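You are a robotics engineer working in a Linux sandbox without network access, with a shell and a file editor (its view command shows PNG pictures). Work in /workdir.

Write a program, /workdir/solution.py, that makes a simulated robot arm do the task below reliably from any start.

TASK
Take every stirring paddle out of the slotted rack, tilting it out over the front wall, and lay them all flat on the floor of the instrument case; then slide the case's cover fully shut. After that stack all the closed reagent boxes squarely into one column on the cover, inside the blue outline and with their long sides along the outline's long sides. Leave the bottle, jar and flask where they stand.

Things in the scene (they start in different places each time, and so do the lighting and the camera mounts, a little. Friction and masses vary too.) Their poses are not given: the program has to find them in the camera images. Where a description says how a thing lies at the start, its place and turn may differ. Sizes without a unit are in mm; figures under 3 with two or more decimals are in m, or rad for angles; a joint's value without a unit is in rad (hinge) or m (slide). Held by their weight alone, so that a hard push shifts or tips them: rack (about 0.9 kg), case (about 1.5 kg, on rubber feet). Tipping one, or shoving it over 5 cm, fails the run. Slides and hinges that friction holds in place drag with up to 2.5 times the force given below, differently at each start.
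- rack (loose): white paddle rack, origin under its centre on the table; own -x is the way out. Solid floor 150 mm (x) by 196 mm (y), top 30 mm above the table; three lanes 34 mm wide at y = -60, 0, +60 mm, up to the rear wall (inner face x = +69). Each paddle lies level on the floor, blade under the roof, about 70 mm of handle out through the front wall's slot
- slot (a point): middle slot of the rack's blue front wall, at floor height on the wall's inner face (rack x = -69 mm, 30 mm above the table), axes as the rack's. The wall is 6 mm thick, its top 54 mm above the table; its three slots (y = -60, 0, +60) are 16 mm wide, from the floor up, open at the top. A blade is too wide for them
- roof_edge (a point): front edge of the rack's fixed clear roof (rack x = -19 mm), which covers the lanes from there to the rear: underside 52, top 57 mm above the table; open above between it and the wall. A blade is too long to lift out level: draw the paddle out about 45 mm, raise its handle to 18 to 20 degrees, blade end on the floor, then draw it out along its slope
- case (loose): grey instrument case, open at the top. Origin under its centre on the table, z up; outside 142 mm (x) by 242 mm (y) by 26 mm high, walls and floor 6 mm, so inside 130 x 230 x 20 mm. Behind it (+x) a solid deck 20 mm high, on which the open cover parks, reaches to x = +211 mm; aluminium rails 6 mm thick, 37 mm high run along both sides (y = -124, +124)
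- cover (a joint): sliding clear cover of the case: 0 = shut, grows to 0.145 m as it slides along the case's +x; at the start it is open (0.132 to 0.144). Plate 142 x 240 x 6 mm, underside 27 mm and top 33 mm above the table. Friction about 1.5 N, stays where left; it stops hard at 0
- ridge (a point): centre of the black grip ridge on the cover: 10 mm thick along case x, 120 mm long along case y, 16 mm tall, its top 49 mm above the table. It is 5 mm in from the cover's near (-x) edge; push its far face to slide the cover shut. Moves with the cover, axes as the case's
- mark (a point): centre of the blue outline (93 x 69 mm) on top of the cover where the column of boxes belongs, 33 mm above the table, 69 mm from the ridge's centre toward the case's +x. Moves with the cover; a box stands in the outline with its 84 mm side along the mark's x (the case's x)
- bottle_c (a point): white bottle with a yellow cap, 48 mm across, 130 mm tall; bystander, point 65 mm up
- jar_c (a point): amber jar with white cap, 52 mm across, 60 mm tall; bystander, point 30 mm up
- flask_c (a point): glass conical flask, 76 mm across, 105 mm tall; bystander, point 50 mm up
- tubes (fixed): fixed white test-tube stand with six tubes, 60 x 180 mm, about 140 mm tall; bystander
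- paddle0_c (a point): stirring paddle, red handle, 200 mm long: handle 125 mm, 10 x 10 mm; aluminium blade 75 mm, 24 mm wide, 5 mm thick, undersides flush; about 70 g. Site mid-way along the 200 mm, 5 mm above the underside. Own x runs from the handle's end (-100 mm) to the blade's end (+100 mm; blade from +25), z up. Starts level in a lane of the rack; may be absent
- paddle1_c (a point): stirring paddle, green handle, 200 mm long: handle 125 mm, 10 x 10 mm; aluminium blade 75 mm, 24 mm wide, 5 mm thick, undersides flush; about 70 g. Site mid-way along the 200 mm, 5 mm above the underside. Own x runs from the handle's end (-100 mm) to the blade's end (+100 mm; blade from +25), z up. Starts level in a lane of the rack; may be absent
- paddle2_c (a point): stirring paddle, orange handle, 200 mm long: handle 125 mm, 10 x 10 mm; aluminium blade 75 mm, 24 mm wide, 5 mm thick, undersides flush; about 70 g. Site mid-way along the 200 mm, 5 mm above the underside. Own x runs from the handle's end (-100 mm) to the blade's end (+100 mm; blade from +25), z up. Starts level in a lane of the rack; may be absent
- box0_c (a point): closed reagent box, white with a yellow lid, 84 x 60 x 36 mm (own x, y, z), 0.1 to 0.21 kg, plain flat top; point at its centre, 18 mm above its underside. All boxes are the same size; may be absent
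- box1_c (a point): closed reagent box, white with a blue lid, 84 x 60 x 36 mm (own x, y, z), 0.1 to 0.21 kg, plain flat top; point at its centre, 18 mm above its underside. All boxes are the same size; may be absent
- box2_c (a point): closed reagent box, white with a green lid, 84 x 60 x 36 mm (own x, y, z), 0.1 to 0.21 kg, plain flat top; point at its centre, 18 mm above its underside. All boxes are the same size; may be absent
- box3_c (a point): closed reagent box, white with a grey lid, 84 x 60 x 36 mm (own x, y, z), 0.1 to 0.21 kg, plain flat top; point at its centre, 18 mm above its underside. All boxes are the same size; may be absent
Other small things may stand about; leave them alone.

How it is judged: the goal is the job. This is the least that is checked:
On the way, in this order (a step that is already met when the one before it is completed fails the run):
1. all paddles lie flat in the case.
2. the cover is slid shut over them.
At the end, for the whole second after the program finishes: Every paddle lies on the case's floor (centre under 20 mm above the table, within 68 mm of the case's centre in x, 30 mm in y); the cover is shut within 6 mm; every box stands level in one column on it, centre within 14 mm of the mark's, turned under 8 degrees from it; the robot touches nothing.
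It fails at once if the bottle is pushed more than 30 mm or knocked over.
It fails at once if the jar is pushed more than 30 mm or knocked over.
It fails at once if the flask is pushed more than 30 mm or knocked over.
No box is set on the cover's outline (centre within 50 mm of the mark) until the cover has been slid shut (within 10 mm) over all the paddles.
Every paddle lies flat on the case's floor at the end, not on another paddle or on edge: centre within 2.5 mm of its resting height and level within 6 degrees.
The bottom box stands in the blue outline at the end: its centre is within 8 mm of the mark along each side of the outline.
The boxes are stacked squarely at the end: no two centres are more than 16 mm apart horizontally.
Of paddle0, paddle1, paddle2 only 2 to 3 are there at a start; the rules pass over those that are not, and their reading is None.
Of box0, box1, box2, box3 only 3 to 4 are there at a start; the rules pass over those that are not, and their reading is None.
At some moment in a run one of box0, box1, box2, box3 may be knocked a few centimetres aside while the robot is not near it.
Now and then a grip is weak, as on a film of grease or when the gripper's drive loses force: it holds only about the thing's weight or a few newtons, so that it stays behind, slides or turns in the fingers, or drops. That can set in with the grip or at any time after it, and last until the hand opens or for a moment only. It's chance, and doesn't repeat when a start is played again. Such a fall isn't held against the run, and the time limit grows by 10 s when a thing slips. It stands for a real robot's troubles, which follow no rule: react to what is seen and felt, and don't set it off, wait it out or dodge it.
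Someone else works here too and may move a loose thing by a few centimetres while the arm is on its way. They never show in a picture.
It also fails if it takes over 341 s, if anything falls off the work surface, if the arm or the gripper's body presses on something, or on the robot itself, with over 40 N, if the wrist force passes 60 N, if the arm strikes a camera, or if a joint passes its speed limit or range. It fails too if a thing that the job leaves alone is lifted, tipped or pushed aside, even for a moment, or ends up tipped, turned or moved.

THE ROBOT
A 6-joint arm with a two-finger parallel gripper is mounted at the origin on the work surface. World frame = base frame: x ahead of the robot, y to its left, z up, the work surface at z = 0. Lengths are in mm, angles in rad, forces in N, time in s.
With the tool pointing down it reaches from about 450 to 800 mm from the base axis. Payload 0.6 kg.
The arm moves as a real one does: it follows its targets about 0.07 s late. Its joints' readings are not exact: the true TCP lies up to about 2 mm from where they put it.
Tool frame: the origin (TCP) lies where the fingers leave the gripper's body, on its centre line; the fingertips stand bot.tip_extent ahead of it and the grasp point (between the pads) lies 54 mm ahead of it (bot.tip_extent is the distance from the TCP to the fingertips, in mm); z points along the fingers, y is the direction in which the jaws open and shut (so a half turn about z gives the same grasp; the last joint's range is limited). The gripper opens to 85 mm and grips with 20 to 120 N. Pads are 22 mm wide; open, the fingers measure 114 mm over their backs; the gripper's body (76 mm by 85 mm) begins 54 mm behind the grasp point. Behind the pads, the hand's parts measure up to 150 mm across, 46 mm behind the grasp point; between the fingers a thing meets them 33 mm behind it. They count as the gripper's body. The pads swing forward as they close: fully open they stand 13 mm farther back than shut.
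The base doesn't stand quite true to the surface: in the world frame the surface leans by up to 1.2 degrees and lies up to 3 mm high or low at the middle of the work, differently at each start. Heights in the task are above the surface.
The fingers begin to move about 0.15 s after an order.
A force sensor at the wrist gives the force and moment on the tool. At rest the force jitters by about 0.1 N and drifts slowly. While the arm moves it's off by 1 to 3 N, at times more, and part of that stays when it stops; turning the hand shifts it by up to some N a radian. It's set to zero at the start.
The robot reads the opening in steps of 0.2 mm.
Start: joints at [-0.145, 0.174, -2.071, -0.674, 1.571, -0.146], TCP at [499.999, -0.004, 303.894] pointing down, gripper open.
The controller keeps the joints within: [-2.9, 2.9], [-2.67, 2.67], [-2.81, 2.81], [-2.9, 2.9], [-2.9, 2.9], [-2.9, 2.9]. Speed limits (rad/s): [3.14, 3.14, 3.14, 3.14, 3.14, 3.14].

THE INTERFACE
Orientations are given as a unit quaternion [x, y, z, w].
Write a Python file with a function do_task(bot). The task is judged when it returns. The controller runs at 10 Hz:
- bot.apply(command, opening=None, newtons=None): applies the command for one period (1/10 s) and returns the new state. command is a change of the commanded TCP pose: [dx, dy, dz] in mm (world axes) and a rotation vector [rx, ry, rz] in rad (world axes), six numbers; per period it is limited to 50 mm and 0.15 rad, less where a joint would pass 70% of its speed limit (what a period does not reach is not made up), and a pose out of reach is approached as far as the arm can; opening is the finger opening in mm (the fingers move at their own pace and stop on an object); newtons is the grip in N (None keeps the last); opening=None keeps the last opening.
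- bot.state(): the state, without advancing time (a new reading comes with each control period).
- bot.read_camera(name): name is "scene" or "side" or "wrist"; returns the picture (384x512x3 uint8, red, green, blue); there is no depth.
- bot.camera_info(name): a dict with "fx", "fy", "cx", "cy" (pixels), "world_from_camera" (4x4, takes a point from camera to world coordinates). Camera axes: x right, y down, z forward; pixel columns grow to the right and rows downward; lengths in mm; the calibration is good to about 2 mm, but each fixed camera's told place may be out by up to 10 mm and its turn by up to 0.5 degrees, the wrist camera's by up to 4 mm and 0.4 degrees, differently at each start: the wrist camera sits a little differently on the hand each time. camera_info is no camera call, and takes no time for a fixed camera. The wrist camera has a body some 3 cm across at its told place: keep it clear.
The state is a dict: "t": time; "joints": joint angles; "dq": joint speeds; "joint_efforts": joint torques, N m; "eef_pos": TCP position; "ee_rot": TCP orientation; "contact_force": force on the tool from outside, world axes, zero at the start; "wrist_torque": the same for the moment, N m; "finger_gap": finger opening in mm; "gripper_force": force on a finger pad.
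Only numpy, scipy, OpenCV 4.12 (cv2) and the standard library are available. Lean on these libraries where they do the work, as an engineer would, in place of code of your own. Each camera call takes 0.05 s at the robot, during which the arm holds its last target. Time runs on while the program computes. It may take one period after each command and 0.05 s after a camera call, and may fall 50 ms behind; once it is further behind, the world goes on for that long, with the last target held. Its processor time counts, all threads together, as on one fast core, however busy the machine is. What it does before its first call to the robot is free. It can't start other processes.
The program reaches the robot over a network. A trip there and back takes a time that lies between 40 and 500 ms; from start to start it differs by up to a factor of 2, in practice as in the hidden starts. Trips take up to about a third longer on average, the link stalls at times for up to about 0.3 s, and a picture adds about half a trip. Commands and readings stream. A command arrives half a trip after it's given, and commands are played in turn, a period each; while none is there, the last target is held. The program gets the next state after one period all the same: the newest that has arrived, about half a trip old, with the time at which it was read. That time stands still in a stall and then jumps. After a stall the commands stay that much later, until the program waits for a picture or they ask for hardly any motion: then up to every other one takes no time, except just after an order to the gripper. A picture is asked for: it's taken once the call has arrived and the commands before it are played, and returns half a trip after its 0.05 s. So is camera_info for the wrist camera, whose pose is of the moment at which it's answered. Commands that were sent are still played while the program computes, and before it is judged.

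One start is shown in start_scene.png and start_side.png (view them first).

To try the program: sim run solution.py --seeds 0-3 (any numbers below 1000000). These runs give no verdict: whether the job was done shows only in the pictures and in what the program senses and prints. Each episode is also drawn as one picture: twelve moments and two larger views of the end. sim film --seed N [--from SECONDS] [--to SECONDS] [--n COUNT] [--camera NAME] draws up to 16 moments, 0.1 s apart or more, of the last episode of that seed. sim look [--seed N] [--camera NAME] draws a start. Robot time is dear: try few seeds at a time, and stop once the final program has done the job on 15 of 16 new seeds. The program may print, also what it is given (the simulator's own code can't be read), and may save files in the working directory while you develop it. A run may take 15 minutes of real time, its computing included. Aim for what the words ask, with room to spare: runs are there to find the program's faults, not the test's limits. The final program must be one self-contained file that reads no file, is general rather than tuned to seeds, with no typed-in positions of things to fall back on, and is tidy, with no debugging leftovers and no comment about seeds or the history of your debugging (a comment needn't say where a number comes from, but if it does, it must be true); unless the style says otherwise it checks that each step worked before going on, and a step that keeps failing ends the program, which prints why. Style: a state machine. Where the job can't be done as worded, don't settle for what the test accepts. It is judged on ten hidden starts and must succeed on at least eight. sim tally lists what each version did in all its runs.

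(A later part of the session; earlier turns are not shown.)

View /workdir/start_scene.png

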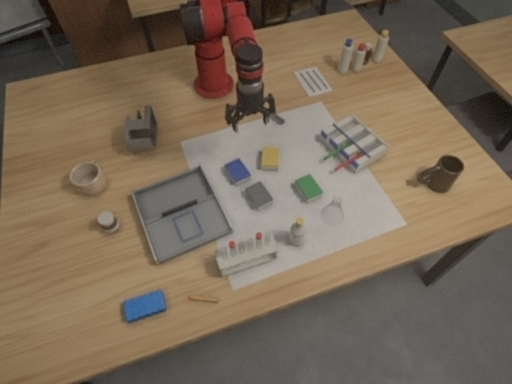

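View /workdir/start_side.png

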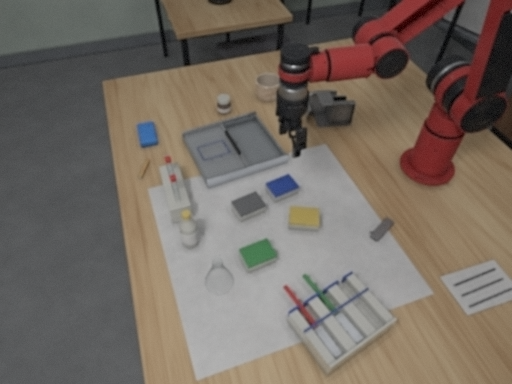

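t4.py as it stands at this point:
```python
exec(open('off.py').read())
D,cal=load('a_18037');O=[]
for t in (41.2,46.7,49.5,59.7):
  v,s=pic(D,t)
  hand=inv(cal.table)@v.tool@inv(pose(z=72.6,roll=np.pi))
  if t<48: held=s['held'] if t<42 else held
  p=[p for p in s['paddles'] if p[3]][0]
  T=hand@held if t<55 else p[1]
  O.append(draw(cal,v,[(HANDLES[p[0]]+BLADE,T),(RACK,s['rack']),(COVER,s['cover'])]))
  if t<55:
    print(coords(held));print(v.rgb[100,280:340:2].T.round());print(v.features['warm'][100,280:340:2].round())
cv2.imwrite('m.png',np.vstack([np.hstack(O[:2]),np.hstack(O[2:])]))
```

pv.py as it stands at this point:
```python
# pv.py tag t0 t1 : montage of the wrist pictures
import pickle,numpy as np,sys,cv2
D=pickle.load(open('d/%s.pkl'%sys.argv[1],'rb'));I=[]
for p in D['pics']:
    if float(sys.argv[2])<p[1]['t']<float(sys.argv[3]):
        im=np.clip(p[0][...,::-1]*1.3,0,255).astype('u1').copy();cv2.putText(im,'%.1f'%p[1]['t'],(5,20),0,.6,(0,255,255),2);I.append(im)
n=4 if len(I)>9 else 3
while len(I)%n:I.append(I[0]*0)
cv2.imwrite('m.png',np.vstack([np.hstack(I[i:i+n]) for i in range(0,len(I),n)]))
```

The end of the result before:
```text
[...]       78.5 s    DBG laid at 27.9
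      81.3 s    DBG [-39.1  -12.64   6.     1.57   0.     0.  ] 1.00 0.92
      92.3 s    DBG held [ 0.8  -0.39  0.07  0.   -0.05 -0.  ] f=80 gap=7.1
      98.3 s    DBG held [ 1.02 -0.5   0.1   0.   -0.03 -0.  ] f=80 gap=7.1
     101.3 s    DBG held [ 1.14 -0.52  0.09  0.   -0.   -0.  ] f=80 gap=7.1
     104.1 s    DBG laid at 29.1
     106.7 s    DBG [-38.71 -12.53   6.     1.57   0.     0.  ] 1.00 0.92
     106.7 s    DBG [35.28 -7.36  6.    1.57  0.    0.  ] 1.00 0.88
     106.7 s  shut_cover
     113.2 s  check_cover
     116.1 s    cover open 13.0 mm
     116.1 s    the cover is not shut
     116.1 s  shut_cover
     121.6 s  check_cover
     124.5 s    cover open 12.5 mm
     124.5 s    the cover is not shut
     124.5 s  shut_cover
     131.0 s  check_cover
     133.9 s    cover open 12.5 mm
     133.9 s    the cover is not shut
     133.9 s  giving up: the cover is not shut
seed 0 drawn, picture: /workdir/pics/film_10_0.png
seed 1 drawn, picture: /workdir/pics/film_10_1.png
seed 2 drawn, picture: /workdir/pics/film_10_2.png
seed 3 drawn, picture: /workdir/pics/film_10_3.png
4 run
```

```bash
cd /workdir; cat > t4.py <<'E'
exec(open('off.py').read())
O=[]
def nxt(D,t):
    i=np.argmin([abs(p[1]['t']-t) for p in D['pics']]);return D['pics'][min(i+1,len(D['pics'])-1)][2]
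for tag,t in (('b_9789',50.6),('b_9789',57.0),('b_9789',73.0),('b_9789',215),('b_23731',177.1),('b_30854',154.9)):
  D,cal=load(tag);v,s=pic(D,t);n=nxt(D,t)
  hand=inv(cal.table)@v.tool@inv(pose(z=72.6,roll=np.pi))
  it=[(COVER,n['cover'])]
  if t<100: it+=[(HANDLES['warm'],hand@s['held'])]
  if s['top'] is not None: it.append((LID,s['top']))
  print(t,coords(s['cover']),coords(n['cover']),s['travel'])
  O.append(draw(cal,v,it))
cv2.imwrite('m2.png',np.vstack([np.hstack(O[i:i+2]) for i in (0,2,4)]))
E
python3 t4.py; python3 pv.py b_6975 0 35
```

View /workdir/m2.png

View /workdir/m.png

```text
50.6 [ 607.57 -264.41    0.      0.07    0.      0.  ] [ 600.3  -265.1     0.      0.08    0.      0.  ] 137.5
57.0 [ 600.3  -265.1     0.      0.08    0.      0.  ] [ 608.66 -264.49    0.      0.08    0.      0.  ] 137.5
73.0 [ 608.66 -264.49    0.      0.08    0.      0.  ] [ 608.66 -264.49    0.      0.08    0.      0.  ] 137.5
215 [ 468.41 -273.99    0.      0.07    0.      0.  ] [ 468.41 -273.99    0.      0.07    0.      0.  ] -1.5
177.1 [ 522.36 -215.8     0.     -0.13    0.      0.  ] [ 522.07 -215.75    0.     -0.14    0.      0.  ] -1.5
154.9 [ 522.39 -239.46    0.     -0.03    0.      0.  ] [ 522.39 -239.46    0.     -0.03    0.      0.  ] -1.5
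```

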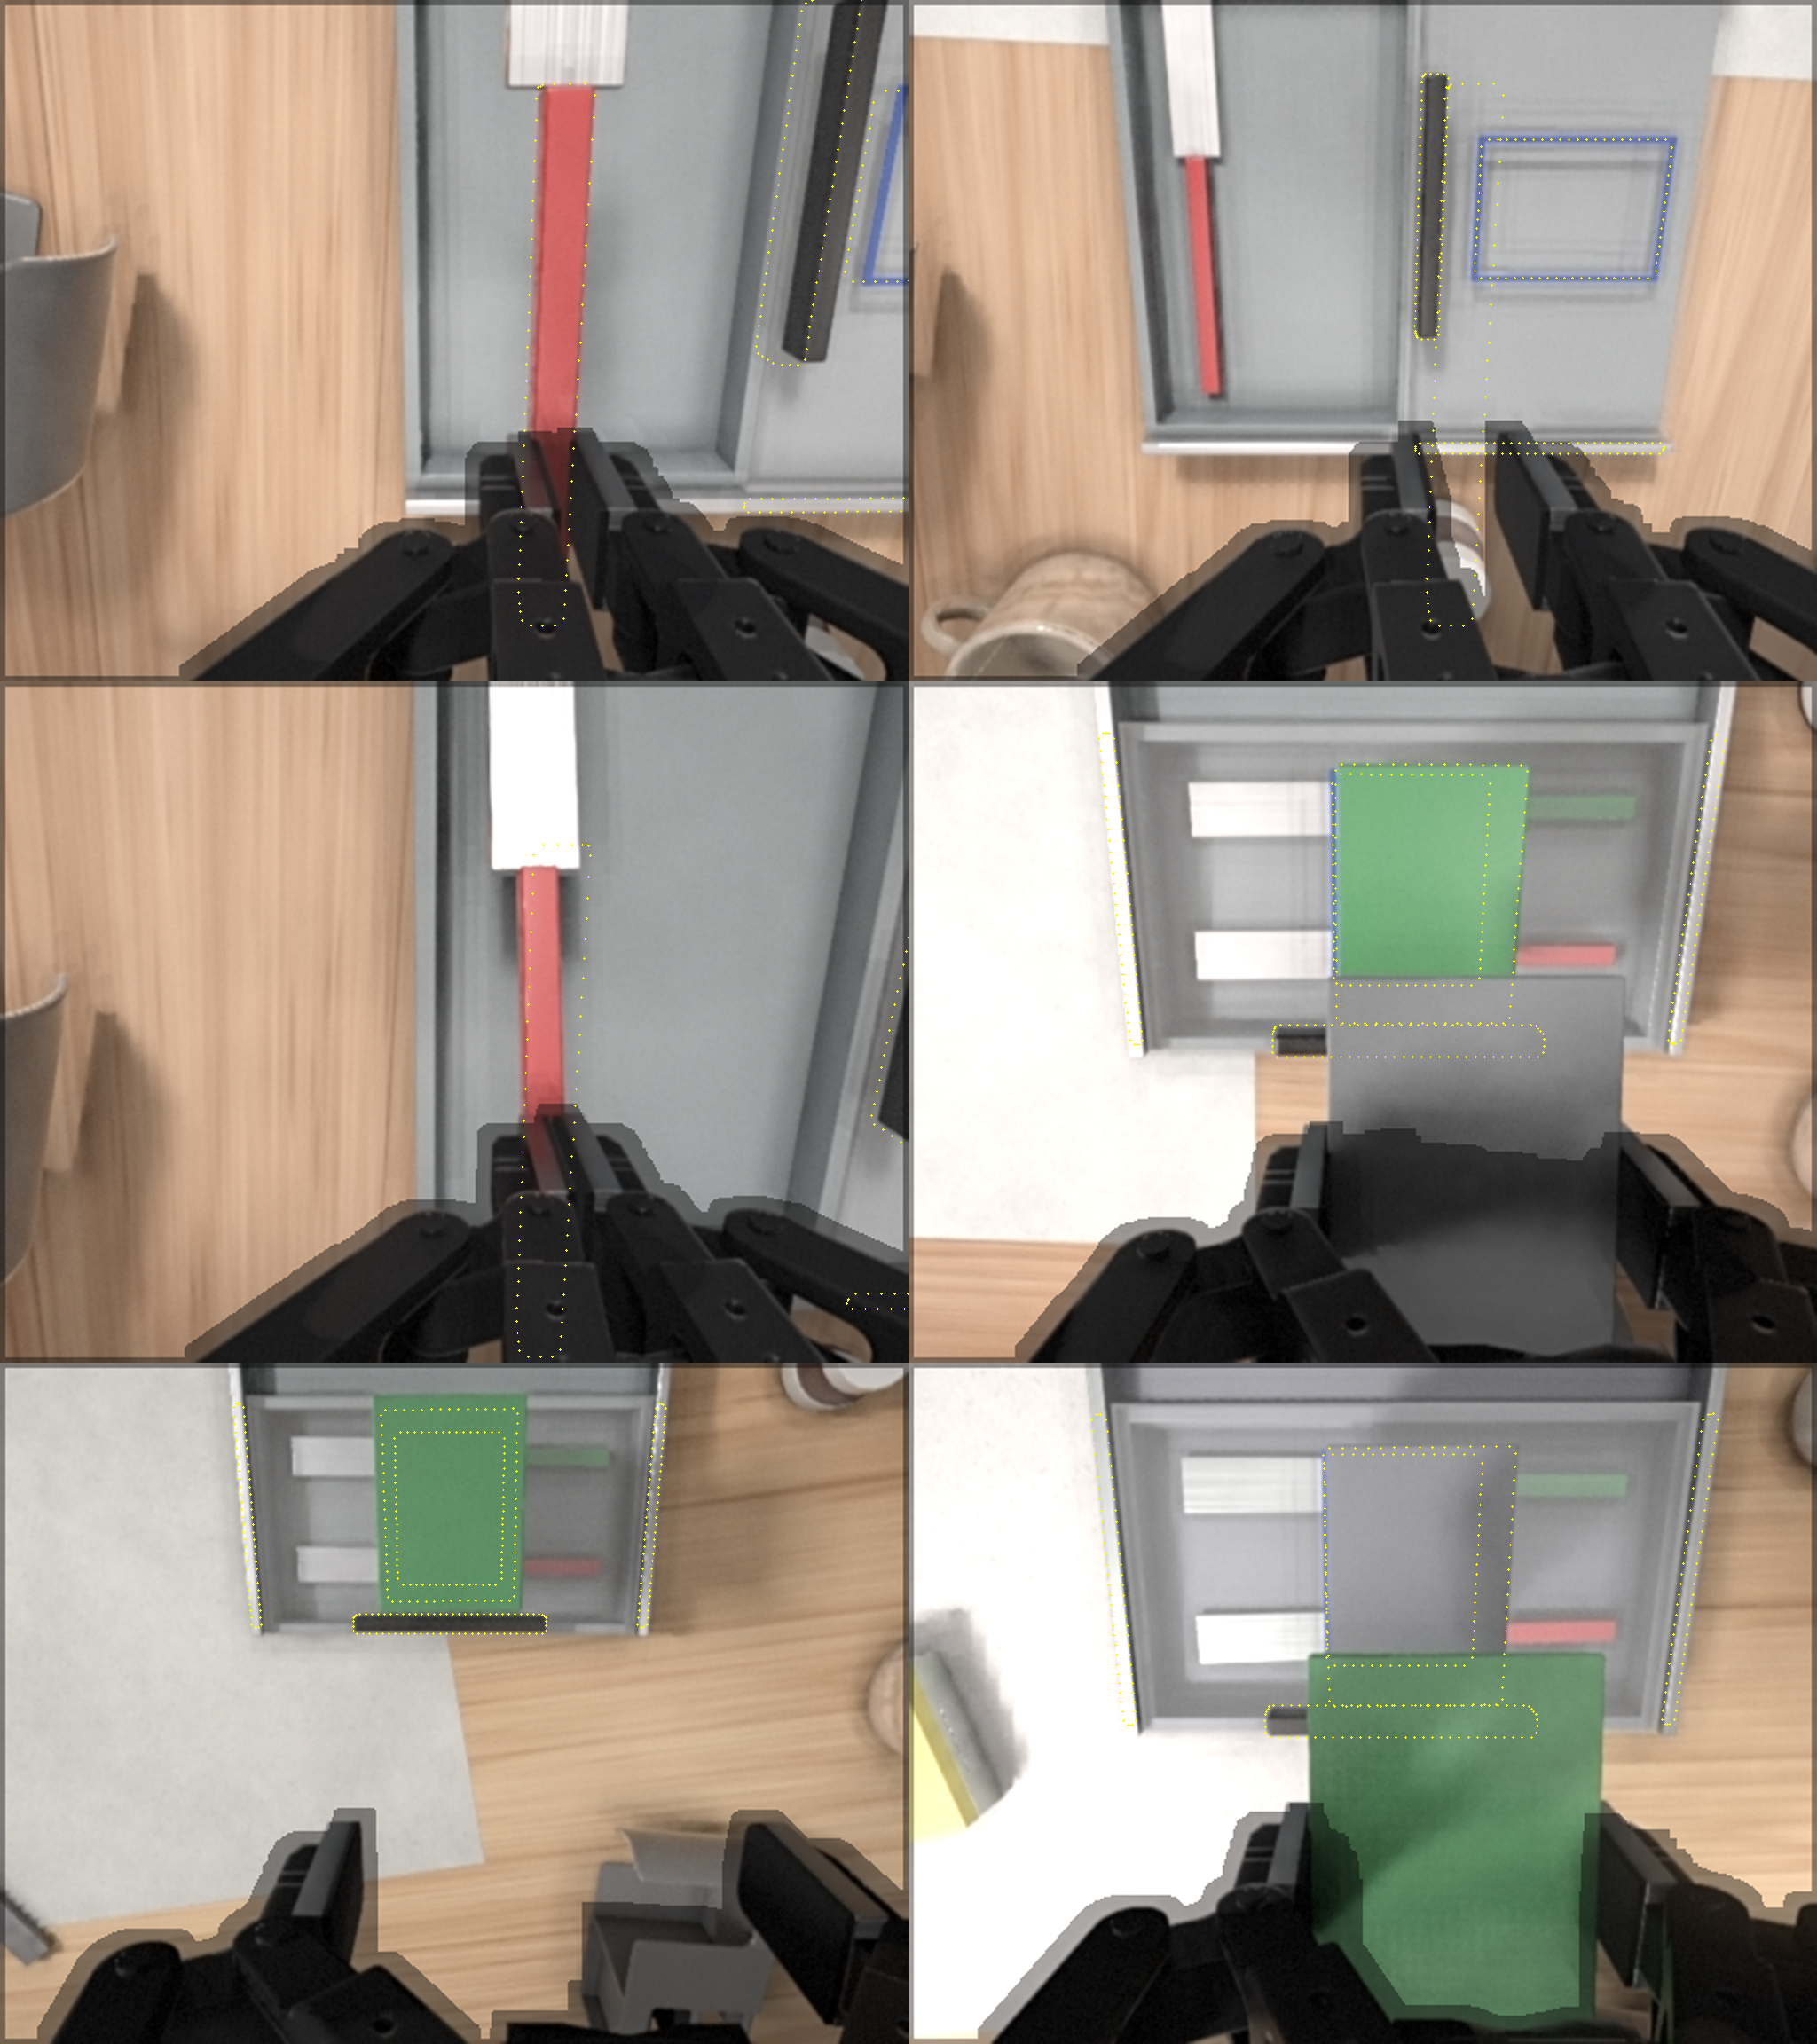

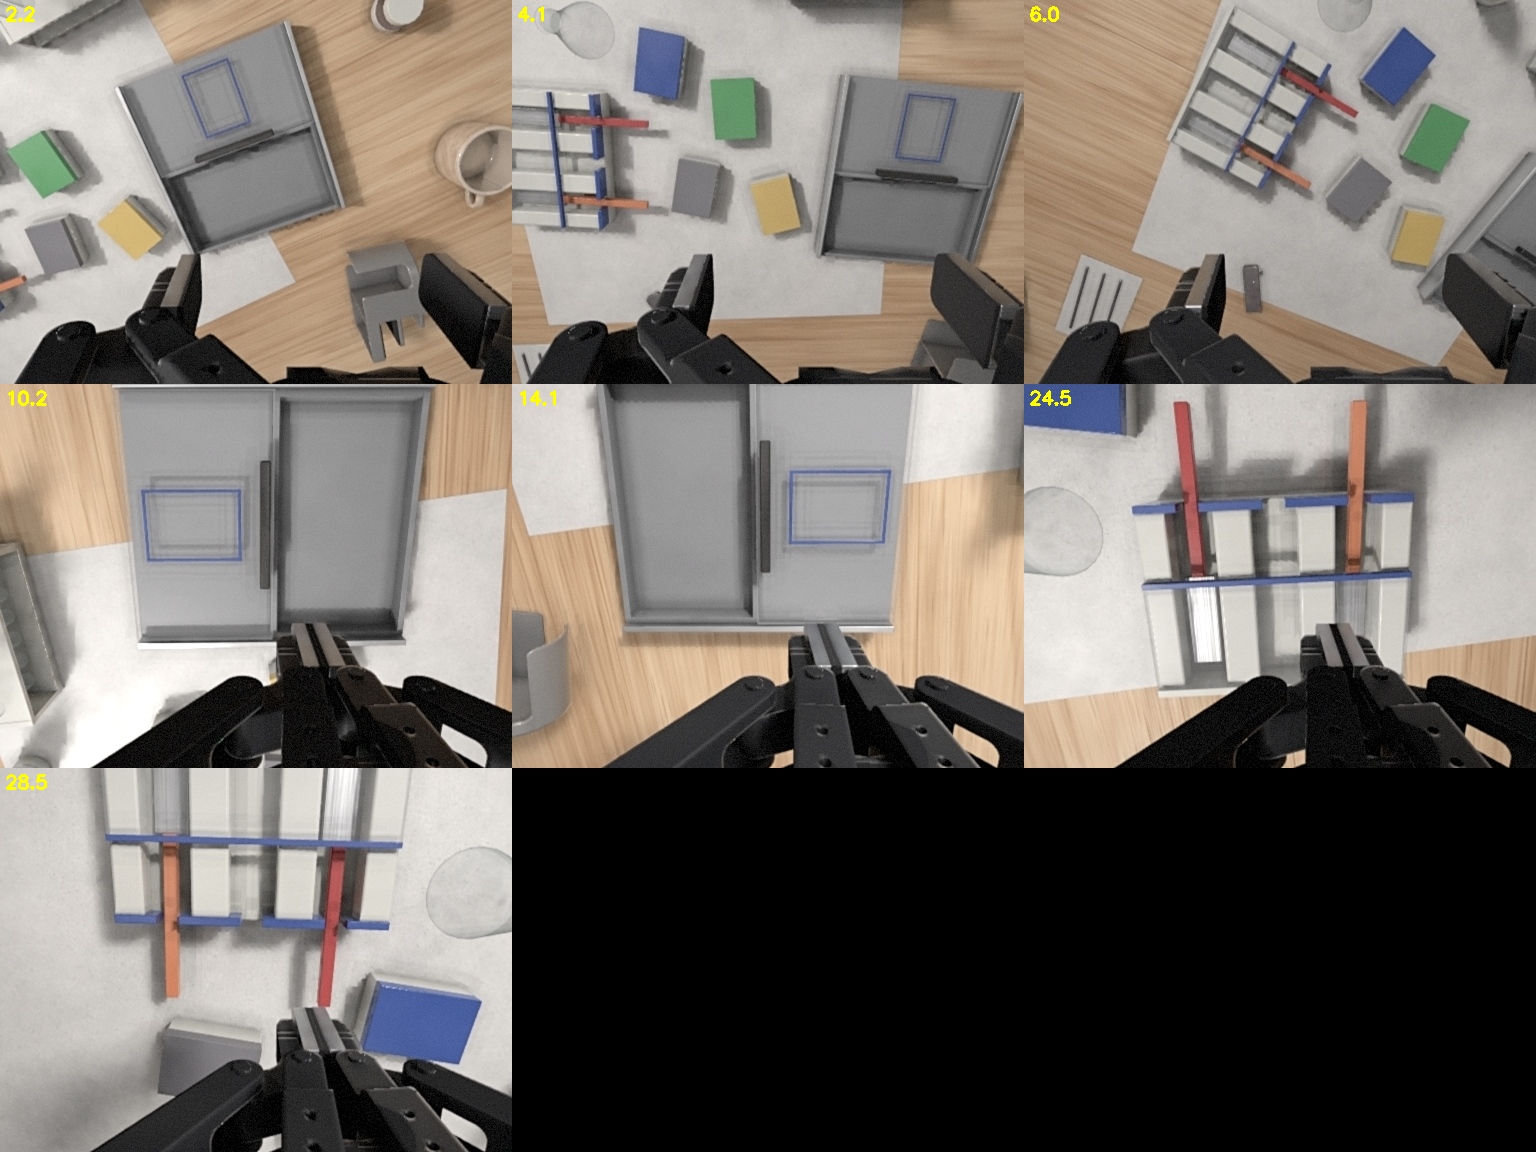

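```bash
cd /workdir; cat > t4.py <<'E'
exec(open('off.py').read())
for tag,ts in (('b_23731',(107.7,109.4,127.2,163.4,123.5,141.4,160,177.1)),('b_30854',(108,109.8,128.4,147,124.1,143.3,164.4,182.6,200.3))):
  D,cal=load(tag)
  for t in ts:
    v,s=pic(D,t)
    c=[T for T in s['boxes'].values()]+([s['cover']@pose(z=33+36*(len(s['column'])-1))] if s['column'] else [])
    T=min(c,key=lambda T:norm(cal.project(v,T,[(0,0,36)])[0]-(270,130)))
    f=refine(cal,[v],LID,T);e=Edges(cal,v,LID,f.pose,3);m=e.misfit(cal,f.pose);k=365/(cal.camera(v)[2,3]-T[2,3]-36)
    print(t,lid_colour(cal,v,T),round(k,2),np.array([np.median(m[abs(e.points[:,a]-x)<.01])/k for a,x in ((0,-42),(0,42),(1,-30),(1,30))]),round(f.match,2),round(f.contrast,1))
E
python3 t4.py 2>&1 | grep -v -i warn
```

```text
107.7 grey 1.35 [ 0.03 -0.05 -0.43 -0.45] 0.99 17.5
109.4 grey 2.31 [-0.14 -0.13 -0.4  -0.18] 0.99 17.9
127.2 yellow 2.13 [-0.15 -0.08 -0.34 -0.26] 1.0 14.2
163.4 green 2.3 [-0.09 -0.09 -0.22 -0.15] 0.92 15.8
123.5 grey 1.33 [0.2  0.33 0.31 0.38] 0.9 14.3
141.4 yellow 1.33 [ 0.19  0.08 -0.05 -0.03] 1.0 19.2
160 blue 1.33 [0.13 0.08 0.05 0.01] 1.0 18.6
177.1 green 1.33 [ 1.27  0.33 -0.32 -0.12] 0.79 12.1
108 blue 1.35 [-0.33 -0.68 -0.17 -0.11] 0.96 18.3
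109.8 blue 2.32 [-0.52 -0.24 -0.19 -0.17] 0.97 18.6
128.4 grey 2.32 [-0.36 -0.46 -0.16 -0.14] 0.96 18.5
147 green 2.16 [-0.61 -0.29 -0.44 -0.31] 0.93 16.0
124.1 blue 1.34 [ 0.   -0.09  0.08  0.07] 1.0 14.6
143.3 grey 1.34 [ 0.17 -0.01 -0.32 -0.33] 0.99 10.0
164.4 grey 1.34 [ 0.51 -0.02 -0.4  -0.26] 0.85 9.1
182.6 green 1.34 [-0.09 -0.38 -0.68 -0.29] 1.0 11.8
200.3 yellow 1.34 [ 0.33  0.13 -0.14 -0.12] 1.0 19.3
```

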